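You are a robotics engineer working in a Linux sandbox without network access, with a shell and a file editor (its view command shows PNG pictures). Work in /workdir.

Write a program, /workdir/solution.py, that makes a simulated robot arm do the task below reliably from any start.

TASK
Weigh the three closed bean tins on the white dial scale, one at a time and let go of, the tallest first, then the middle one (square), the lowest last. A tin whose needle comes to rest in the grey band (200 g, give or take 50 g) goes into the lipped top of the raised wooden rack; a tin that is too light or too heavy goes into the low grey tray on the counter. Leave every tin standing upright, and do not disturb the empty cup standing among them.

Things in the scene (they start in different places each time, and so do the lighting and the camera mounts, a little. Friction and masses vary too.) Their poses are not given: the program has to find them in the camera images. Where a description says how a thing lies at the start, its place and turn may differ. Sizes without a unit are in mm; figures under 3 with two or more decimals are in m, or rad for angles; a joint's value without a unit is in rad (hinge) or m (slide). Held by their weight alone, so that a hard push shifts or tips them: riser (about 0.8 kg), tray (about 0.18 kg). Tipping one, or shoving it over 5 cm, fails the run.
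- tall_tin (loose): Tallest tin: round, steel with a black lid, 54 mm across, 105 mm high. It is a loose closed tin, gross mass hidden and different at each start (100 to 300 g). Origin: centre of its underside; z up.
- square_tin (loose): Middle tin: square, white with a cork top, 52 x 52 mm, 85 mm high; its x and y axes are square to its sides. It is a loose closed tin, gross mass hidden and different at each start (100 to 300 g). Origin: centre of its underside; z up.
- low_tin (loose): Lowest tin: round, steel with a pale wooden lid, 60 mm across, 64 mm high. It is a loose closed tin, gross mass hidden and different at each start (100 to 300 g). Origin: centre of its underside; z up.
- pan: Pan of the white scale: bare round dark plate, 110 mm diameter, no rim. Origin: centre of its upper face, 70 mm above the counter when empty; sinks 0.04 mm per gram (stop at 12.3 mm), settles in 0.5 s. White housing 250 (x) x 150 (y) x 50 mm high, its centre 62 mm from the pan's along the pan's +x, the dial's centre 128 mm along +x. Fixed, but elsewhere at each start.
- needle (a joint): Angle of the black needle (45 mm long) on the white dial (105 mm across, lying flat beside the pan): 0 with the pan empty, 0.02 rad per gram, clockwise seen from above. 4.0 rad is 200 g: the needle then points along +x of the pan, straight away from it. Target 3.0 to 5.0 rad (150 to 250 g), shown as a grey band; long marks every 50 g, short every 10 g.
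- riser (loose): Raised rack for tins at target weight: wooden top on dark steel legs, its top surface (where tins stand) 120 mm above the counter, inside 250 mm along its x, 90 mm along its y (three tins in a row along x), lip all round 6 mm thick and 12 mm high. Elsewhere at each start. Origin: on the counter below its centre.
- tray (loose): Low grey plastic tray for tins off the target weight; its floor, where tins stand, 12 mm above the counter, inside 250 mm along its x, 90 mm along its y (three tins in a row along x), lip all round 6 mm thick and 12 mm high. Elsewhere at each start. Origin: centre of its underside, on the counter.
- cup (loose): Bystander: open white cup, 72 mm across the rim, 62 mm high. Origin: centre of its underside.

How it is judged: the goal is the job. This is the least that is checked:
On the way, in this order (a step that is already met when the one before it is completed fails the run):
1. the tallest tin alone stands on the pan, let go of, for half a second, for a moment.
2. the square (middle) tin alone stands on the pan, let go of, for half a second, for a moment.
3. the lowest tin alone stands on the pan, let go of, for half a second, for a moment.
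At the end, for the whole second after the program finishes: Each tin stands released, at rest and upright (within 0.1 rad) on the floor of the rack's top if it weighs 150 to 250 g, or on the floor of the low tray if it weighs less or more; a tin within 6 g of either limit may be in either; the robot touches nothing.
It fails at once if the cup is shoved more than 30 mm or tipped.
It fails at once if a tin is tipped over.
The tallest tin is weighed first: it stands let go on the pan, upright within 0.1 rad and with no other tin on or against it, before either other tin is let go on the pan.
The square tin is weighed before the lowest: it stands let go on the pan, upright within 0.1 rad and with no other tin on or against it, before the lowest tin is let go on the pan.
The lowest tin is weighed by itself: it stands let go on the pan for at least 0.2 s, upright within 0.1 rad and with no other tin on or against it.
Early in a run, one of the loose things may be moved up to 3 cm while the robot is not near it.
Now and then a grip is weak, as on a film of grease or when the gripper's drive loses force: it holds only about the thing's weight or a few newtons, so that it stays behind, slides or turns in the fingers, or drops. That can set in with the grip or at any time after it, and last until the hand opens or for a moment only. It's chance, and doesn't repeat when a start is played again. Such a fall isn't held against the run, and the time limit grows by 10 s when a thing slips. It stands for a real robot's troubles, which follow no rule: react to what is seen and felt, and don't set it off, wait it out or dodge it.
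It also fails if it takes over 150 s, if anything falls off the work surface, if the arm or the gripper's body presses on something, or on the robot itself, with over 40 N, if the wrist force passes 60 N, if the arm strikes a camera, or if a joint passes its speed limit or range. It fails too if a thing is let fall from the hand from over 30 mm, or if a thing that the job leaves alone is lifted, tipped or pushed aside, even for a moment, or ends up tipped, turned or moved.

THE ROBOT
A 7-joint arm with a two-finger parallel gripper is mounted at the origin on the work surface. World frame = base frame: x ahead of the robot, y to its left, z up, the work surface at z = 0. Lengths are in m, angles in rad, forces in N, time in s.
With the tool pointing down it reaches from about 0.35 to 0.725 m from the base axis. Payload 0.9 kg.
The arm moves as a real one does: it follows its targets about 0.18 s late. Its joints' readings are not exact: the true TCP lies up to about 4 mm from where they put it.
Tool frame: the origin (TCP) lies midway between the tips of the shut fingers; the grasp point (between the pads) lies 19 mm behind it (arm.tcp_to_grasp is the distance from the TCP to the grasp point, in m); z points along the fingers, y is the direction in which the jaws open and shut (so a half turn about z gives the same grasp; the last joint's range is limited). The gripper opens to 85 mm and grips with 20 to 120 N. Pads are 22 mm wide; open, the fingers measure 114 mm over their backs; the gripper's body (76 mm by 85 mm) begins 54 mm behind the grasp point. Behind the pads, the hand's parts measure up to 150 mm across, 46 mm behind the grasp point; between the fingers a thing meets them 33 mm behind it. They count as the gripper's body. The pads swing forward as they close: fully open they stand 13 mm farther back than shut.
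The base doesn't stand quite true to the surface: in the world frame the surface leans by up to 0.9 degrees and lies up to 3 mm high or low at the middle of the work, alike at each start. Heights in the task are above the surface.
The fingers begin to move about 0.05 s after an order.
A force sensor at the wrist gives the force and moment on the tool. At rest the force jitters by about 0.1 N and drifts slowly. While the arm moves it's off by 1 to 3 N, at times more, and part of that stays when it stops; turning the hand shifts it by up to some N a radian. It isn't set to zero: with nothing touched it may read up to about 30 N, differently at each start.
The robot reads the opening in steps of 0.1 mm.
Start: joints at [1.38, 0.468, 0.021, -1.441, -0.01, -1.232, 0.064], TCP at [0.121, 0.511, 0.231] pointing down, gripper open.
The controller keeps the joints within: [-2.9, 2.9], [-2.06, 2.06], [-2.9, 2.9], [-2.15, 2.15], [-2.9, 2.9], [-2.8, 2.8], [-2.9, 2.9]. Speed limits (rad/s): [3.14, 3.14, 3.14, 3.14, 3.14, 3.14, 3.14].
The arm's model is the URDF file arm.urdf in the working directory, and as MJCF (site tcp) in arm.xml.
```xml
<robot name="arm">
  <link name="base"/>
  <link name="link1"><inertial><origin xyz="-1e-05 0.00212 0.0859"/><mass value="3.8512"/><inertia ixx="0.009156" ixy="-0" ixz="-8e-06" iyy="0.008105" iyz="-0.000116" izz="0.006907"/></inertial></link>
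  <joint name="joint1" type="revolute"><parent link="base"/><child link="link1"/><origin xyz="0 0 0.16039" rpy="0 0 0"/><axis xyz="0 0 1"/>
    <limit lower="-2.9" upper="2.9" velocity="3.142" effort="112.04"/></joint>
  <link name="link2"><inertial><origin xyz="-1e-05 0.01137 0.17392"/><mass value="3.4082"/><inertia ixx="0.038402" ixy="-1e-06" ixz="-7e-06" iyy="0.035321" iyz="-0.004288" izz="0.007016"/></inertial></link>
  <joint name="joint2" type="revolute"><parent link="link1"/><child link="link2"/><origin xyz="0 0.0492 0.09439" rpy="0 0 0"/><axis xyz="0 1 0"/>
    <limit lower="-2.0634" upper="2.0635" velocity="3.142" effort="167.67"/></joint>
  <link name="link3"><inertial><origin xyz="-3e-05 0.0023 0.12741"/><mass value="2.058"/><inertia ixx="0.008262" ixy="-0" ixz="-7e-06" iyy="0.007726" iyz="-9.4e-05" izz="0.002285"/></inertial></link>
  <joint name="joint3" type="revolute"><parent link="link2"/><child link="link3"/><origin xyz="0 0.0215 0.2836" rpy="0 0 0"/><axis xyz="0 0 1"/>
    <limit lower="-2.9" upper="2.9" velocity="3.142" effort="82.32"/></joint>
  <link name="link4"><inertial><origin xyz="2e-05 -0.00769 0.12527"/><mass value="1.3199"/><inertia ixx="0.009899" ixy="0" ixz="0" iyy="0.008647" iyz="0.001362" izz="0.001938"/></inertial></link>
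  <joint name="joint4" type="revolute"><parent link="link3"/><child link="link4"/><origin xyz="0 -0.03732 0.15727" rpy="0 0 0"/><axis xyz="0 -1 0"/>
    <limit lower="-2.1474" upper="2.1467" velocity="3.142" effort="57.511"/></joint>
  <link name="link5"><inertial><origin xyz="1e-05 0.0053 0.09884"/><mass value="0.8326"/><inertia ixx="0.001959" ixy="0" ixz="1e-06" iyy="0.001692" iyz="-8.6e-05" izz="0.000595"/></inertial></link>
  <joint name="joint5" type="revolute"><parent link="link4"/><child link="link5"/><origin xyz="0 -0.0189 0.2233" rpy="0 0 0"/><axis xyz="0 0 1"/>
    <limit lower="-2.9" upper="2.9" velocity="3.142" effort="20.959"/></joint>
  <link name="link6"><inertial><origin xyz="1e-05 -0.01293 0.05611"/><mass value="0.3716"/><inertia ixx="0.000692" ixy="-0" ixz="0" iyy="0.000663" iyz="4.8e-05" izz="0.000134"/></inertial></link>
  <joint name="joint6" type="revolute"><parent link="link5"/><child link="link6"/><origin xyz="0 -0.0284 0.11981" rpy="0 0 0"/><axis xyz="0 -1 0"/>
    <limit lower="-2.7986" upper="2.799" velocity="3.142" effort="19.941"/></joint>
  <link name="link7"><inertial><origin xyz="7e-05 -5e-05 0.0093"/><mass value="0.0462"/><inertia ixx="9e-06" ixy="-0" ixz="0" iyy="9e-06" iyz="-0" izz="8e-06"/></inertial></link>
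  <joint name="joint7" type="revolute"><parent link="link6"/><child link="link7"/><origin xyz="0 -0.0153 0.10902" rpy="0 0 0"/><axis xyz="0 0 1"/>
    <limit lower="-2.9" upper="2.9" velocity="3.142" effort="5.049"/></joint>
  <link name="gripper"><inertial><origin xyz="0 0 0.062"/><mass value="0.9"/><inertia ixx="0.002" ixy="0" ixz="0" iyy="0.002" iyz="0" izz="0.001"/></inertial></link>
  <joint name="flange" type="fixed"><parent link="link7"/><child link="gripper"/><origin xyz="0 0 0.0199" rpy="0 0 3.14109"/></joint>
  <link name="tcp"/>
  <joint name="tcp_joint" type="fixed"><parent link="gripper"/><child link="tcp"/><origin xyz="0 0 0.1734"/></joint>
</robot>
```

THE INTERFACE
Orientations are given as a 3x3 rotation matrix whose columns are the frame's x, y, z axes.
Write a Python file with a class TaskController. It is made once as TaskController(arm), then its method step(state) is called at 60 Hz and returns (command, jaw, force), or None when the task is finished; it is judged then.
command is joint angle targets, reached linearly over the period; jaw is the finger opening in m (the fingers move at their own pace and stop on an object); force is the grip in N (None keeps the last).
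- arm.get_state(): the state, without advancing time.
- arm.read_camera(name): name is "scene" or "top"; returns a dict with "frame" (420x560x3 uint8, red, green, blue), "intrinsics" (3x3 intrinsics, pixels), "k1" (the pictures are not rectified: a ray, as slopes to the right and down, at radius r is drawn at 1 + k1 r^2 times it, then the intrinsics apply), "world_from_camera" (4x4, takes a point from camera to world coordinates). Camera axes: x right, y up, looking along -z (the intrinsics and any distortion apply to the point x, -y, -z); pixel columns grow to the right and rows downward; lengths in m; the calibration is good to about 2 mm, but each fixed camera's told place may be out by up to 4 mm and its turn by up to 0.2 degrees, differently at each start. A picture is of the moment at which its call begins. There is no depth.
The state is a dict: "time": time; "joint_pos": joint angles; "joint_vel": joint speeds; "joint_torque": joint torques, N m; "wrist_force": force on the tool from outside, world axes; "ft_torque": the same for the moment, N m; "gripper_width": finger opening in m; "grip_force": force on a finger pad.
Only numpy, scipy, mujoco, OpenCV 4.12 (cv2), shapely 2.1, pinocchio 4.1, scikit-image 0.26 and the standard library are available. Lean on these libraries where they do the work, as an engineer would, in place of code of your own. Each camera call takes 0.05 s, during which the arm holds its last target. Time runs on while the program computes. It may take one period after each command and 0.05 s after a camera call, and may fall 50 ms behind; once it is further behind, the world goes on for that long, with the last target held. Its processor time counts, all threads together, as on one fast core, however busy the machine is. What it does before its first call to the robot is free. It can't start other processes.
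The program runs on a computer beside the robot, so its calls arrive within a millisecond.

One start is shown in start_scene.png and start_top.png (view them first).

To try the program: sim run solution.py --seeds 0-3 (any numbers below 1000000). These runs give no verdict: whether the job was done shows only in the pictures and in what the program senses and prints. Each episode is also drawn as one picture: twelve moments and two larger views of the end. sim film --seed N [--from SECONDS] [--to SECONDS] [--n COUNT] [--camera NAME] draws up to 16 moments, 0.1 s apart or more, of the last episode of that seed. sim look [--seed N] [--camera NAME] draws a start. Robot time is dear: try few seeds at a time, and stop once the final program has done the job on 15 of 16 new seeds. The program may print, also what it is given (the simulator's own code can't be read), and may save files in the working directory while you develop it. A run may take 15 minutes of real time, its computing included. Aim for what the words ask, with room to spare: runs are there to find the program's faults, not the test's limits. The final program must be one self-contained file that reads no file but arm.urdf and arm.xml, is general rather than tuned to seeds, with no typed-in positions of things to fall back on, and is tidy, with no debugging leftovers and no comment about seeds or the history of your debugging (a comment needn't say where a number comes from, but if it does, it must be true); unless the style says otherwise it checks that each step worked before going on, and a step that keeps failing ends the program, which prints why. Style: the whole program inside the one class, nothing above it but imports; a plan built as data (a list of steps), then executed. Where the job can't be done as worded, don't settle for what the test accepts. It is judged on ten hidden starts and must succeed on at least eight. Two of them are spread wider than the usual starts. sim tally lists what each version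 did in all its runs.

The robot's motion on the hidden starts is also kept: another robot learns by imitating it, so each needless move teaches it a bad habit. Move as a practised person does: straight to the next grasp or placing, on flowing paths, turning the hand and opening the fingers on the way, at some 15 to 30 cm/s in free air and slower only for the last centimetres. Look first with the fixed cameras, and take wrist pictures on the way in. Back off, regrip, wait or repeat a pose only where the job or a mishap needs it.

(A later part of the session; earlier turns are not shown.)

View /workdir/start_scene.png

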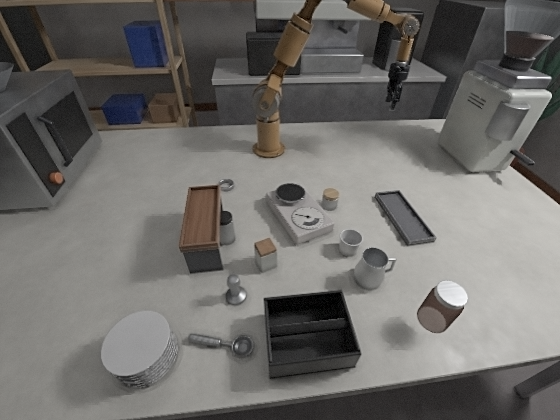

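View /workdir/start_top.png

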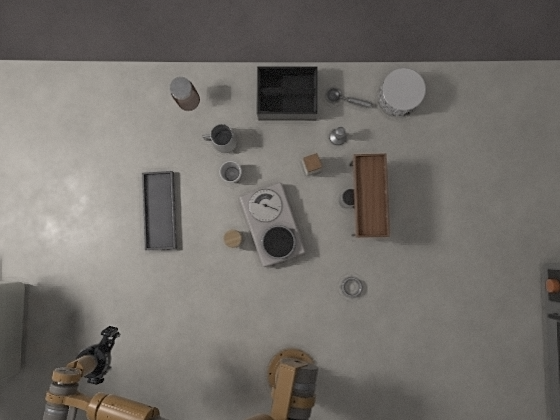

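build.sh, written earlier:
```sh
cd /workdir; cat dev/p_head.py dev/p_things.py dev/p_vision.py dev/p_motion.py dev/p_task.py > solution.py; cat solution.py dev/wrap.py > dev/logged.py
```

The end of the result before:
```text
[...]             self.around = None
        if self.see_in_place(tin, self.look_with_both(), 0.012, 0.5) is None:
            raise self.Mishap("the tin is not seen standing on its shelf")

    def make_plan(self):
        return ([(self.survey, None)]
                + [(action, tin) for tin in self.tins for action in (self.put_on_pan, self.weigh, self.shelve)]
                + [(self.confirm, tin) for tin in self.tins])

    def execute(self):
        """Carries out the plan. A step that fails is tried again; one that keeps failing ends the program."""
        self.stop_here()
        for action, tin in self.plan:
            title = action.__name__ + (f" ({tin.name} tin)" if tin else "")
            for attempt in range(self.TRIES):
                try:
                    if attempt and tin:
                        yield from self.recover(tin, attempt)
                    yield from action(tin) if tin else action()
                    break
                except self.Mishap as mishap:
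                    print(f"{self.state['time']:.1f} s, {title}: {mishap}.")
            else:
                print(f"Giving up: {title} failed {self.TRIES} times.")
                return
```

```bash
cd /workdir; cat dev/build.sh; wc -l dev/p_*.py; cat dev/p_head.py dev/p_things.py
```

```bash
cd /workdir; cat dev/p_vision.py
```

```bash
cd /workdir; cat dev/p_motion.py
```

```bash
cd /workdir; cat dev/p_task.py; cat dev/ed.py dev/wrap.py
```

```text
cd /workdir; cat dev/p_head.py dev/p_things.py dev/p_vision.py dev/p_motion.py dev/p_task.py > solution.py; cat solution.py dev/wrap.py > dev/logged.py
   70 dev/p_head.py
  223 dev/p_motion.py
  405 dev/p_task.py
   97 dev/p_things.py
    8 dev/p_tmp.py
  352 dev/p_vision.py
 1155 total
from collections import deque
from itertools import combinations, product
from types import SimpleNamespace

import cv2
import mujoco
import numpy as np
import shapely
from scipy.ndimage import binary_fill_holes, map_coordinates
from scipy.optimize import least_squares
from skimage.feature import peak_local_max
from skimage.measure import label, regionprops


class TaskController:
    """Weighs three tins on a dial scale and sorts them into a rack or a tray.

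    Heights are measured from the counter. A thing's pose is (x, y, yaw). A solid is an upright
    prism (x, y, yaw, half length, half width, rounding, bottom, top). A hand pose is
    (x, y, z, yaw, lean): the point of the tin's axis that is held, a turn about the vertical,
    and a lean about the jaw axis.
    """

    class Mishap(Exception):
        """A step did not have its intended result."""

    TINS = ("tall", "square", "low")
    COUNTER = (0.0025, 0.0066, -0.0048)  # the counter's height in the base frame: a x + b y + c
    WORK_AREA = (0.15, 0.95, -0.66, 0.66)
    CELL = 0.004
    CLUTTER_HEIGHT = 0.115
    RESTING_HEIGHTS = (0.0, 0.012, 0.024, 0.052, 0.062, 0.12, 0.132)  # counter, tray, scale and rack
    NEEDLE_HEIGHT = 0.056
    DIAL_RANGE = range(-5, 309)  # grams in one turn of the needle
    RING = np.array([(np.cos(a), np.sin(a)) for a in np.arange(16) * np.pi / 8])

    PERIOD, LAG = 1 / 60, 0.18
    OPEN = 0.085
    GRIP, FULL_GRIP = 30.0, 120.0
    TRIES = 4
    HOLD_DEPTH = 0.021
    LEANS = np.radians([0, 15, -15, 30, -30, 45, -45, 60, -60, 75, -75])
    SPEED, ACCELERATION, JOINT_SPEED = 0.28, 0.9, 1.5
    METRIC = np.array([1, 1, 1, 0.12, 0.2])  # path length per unit of each hand coordinate
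    UP = np.array([0, 0, 1.0, 0, 0])

    def __init__(self, arm):
        cv2.setNumThreads(1)
        self.arm = arm
        self.model = mujoco.MjModel.from_xml_path("arm.xml")
        self.data = mujoco.MjData(self.model)
        self.things = self.describe_things()
        self.scale, self.tins = self.things["scale"], [self.things[name] for name in self.TINS]
        for tin in self.tins:
            self.set_lying(tin, False)
        self.hand_spheres = self.describe_hand(self.OPEN)
        self.dial = self.draw_dial()
        self.mount_errors = {"top": np.zeros(6), "scene": np.zeros(6)}
        self.jaw, self.force = self.OPEN, self.GRIP
        self.hand, self.around = np.zeros(5), None
        self.wary = self.in_fingers = self.aloft = False
        self.forces = deque(maxlen=22)
        self.plan = self.make_plan()
        self.routine = self.execute()

    def step(self, state):
        self.state = state
        self.forces.append(np.array(state["wrist_force"]))
        return next(self.routine, None)

    # ------------------------------------------------------------------ the things

    @staticmethod
    def arc(radius, top, side, sign, count, centre=0.0, spread=np.pi):
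        """Edge points (x, y, top height, height where facing a camera, normal) on a circle."""
        a = (np.arange(count) + 0.5) / count * 2 * spread - spread
        c, s = np.cos(a), np.sin(a)
        return np.c_[centre + radius * c, radius * s, [top] * count, [side] * count, sign * c, sign * s]

    @staticmethod
    def oblong(half_x, half_y, top, side, sign, count_x, count_y):
        """Edge points, as for arc, on a rectangle."""
        along_x = np.linspace(0.005 - half_x, half_x - 0.005, count_x)
        along_y = np.linspace(0.005 - half_y, half_y - 0.005, count_y)
        return np.array([(x, s * half_y, top, side, 0, s * sign) for s in (-1, 1) for x in along_x]
                        + [(s * half_x, y, top, side, s * sign, 0) for s in (-1, 1) for y in along_y])

    def describe_things(self):
        """Outlines, whose normals point to the brighter or warmer side, and solids of all things."""
        def thing(name, channel, edges, solids, period=0.0, **more):
            return name, SimpleNamespace(name=name, channel=channel, edges=np.vstack(edges), period=period,
                                         solids=np.array(solids, float), pose=None, base=0.0, shape=None, **more)

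        def lipped(bottom, floor):
            return [(0, 0, 0, 0.131, 0.051, 0, bottom, floor)] + [
                lip for s in (-1, 1) for lip in ((0, s * 0.048, 0, 0.131, 0.003, 0, floor, floor + 0.012),
                                                 (s * 0.128, 0, 0, 0.003, 0.051, 0, floor, floor + 0.012))]

        arc, oblong = self.arc, self.oblong
        legs = [(s * 0.122, 0, 0, 0.006, 0.048, 0, 0, 0.11) for s in (-1, 1)]
        return dict([
            thing("rack", "warmth", [oblong(0.1303, 0.0503, 0.132, 0.110, -1, 16, 10)],
                  lipped(0.108, 0.12) + legs, np.pi, floor=0.12),
            thing("scale", "light", [arc(0.0498, 0.07, 0.07, 1, 28), arc(0.0395, 0.053, 0.053, 1, 12, 0.128, 0.9),
                                     arc(0.0225, 0.053, 0.053, -1, 8, 0.128, 0.9),
                                     arc(0.0508, 0.053, 0.053, -1, 16, 0.128)],
                  [(0.062, 0, 0, 0.125, 0.075, 0, 0, 0.055), (0, 0, 0, 0, 0, 0.055, 0.05, 0.07)],
                  2 * np.pi, floor=0.07),
            thing("tray", "light", [oblong(0.131, 0.051, 0.024, 0.0, 1, 16, 10)],
                  lipped(0, 0.012), np.pi, floor=0.012),
            thing("low", "warmth", [arc(0.0288, 0.064, 0.055, -1, 32)], [], height=0.064, width=0.060),
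            thing("square", "warmth", [oblong(0.0245, 0.0245, 0.085, 0.0775, -1, 8, 8)],
                  [], np.pi / 2, height=0.085, width=0.052),
            thing("tall", "light", [arc(0.0259, 0.105, 0.096, 1, 32)], [], height=0.105, width=0.054),
            thing("cup", "light", [arc(0.0378, 0.062, 0.062, -1, 24), arc(0.0292, 0.062, 0.062, 1, 24)],
                  [(0, 0, 0, 0, 0, 0.036, 0, 0.062)]),
        ])

    def set_lying(self, tin, lying):
        """A standing tin's pose is that of its axis; a lying one's is its holding point, its x toward the lid."""
        half = tin.width / 2
        tin.lying, tin.hold = lying, half if lying else tin.height - self.HOLD_DEPTH
        section = (half, half, 0) if tin.period else (0, 0, half)
        tin.solids = np.array([(self.HOLD_DEPTH - tin.height / 2, 0, 0, tin.height / 2, half, 0, 0, tin.width)
                               if lying else (0, 0, 0, *section, 0, tin.height)])

    def lying_parts(self, tin):
        """The lid and the whole of a tin on its side, as things to be looked for, about the lid's centre."""
        half, lid = tin.width / 2, tin.edges[0, 2] - tin.edges[0, 3]
        section = (np.sign(self.RING[2::4]) if tin.period else self.RING) * half + (0, half)
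        sign = 1 if tin.channel == "light" else -1
        return [SimpleNamespace(name=tin.name, base=tin.base, period=np.pi, channel=channel, sign=polarity,
                                edges=self.oblong(0.006, half, half, half, sign, 2, 10),
                                shape=np.array([(x, y, z) for x in (lid / 2, start) for y, z in section]))
                for channel, polarity, start in ((tin.channel, sign, -lid / 2), ("light", 0, lid / 2 - tin.height))]

    @staticmethod
    def turned(xy, angle):
        c, s = np.cos(angle), np.sin(angle)
        return np.stack([c * xy[..., 0] - s * xy[..., 1], s * xy[..., 0] + c * xy[..., 1]], -1)

    @staticmethod
    def wrapped(angle, period):
        return (angle + period / 2) % period - period / 2

    def placed(self, thing):
        """A thing's solids, where it now stands."""
        solids = thing.solids.copy()
        solids[:, :2] = self.turned(solids[:, :2], thing.pose[2]) + thing.pose[:2]
        solids[:, 2] = thing.pose[2]
        solids[:, 6:] += thing.base
        return solids

    def solids(self, without=()):
        """The solids of all things found so far."""
        return np.vstack([np.zeros((0, 8))] + [self.placed(thing) for thing in self.things.values()
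                                               if thing.pose is not None and thing.name not in without])

    def corners(self, solid):
        x, y, yaw, half_x, half_y, rounding, bottom, top = solid
        ring = self.RING if rounding else self.RING[1::4]
        flat = self.turned(np.sign(ring.round(6)) * (half_x, half_y) + ring * rounding, yaw) + (x, y)
        return np.vstack([np.c_[flat, [z] * len(flat)] for z in (bottom, top)])

    def counter_height(self, points):
        return points[..., :2] @ self.COUNTER[:2] + self.COUNTER[2]
```

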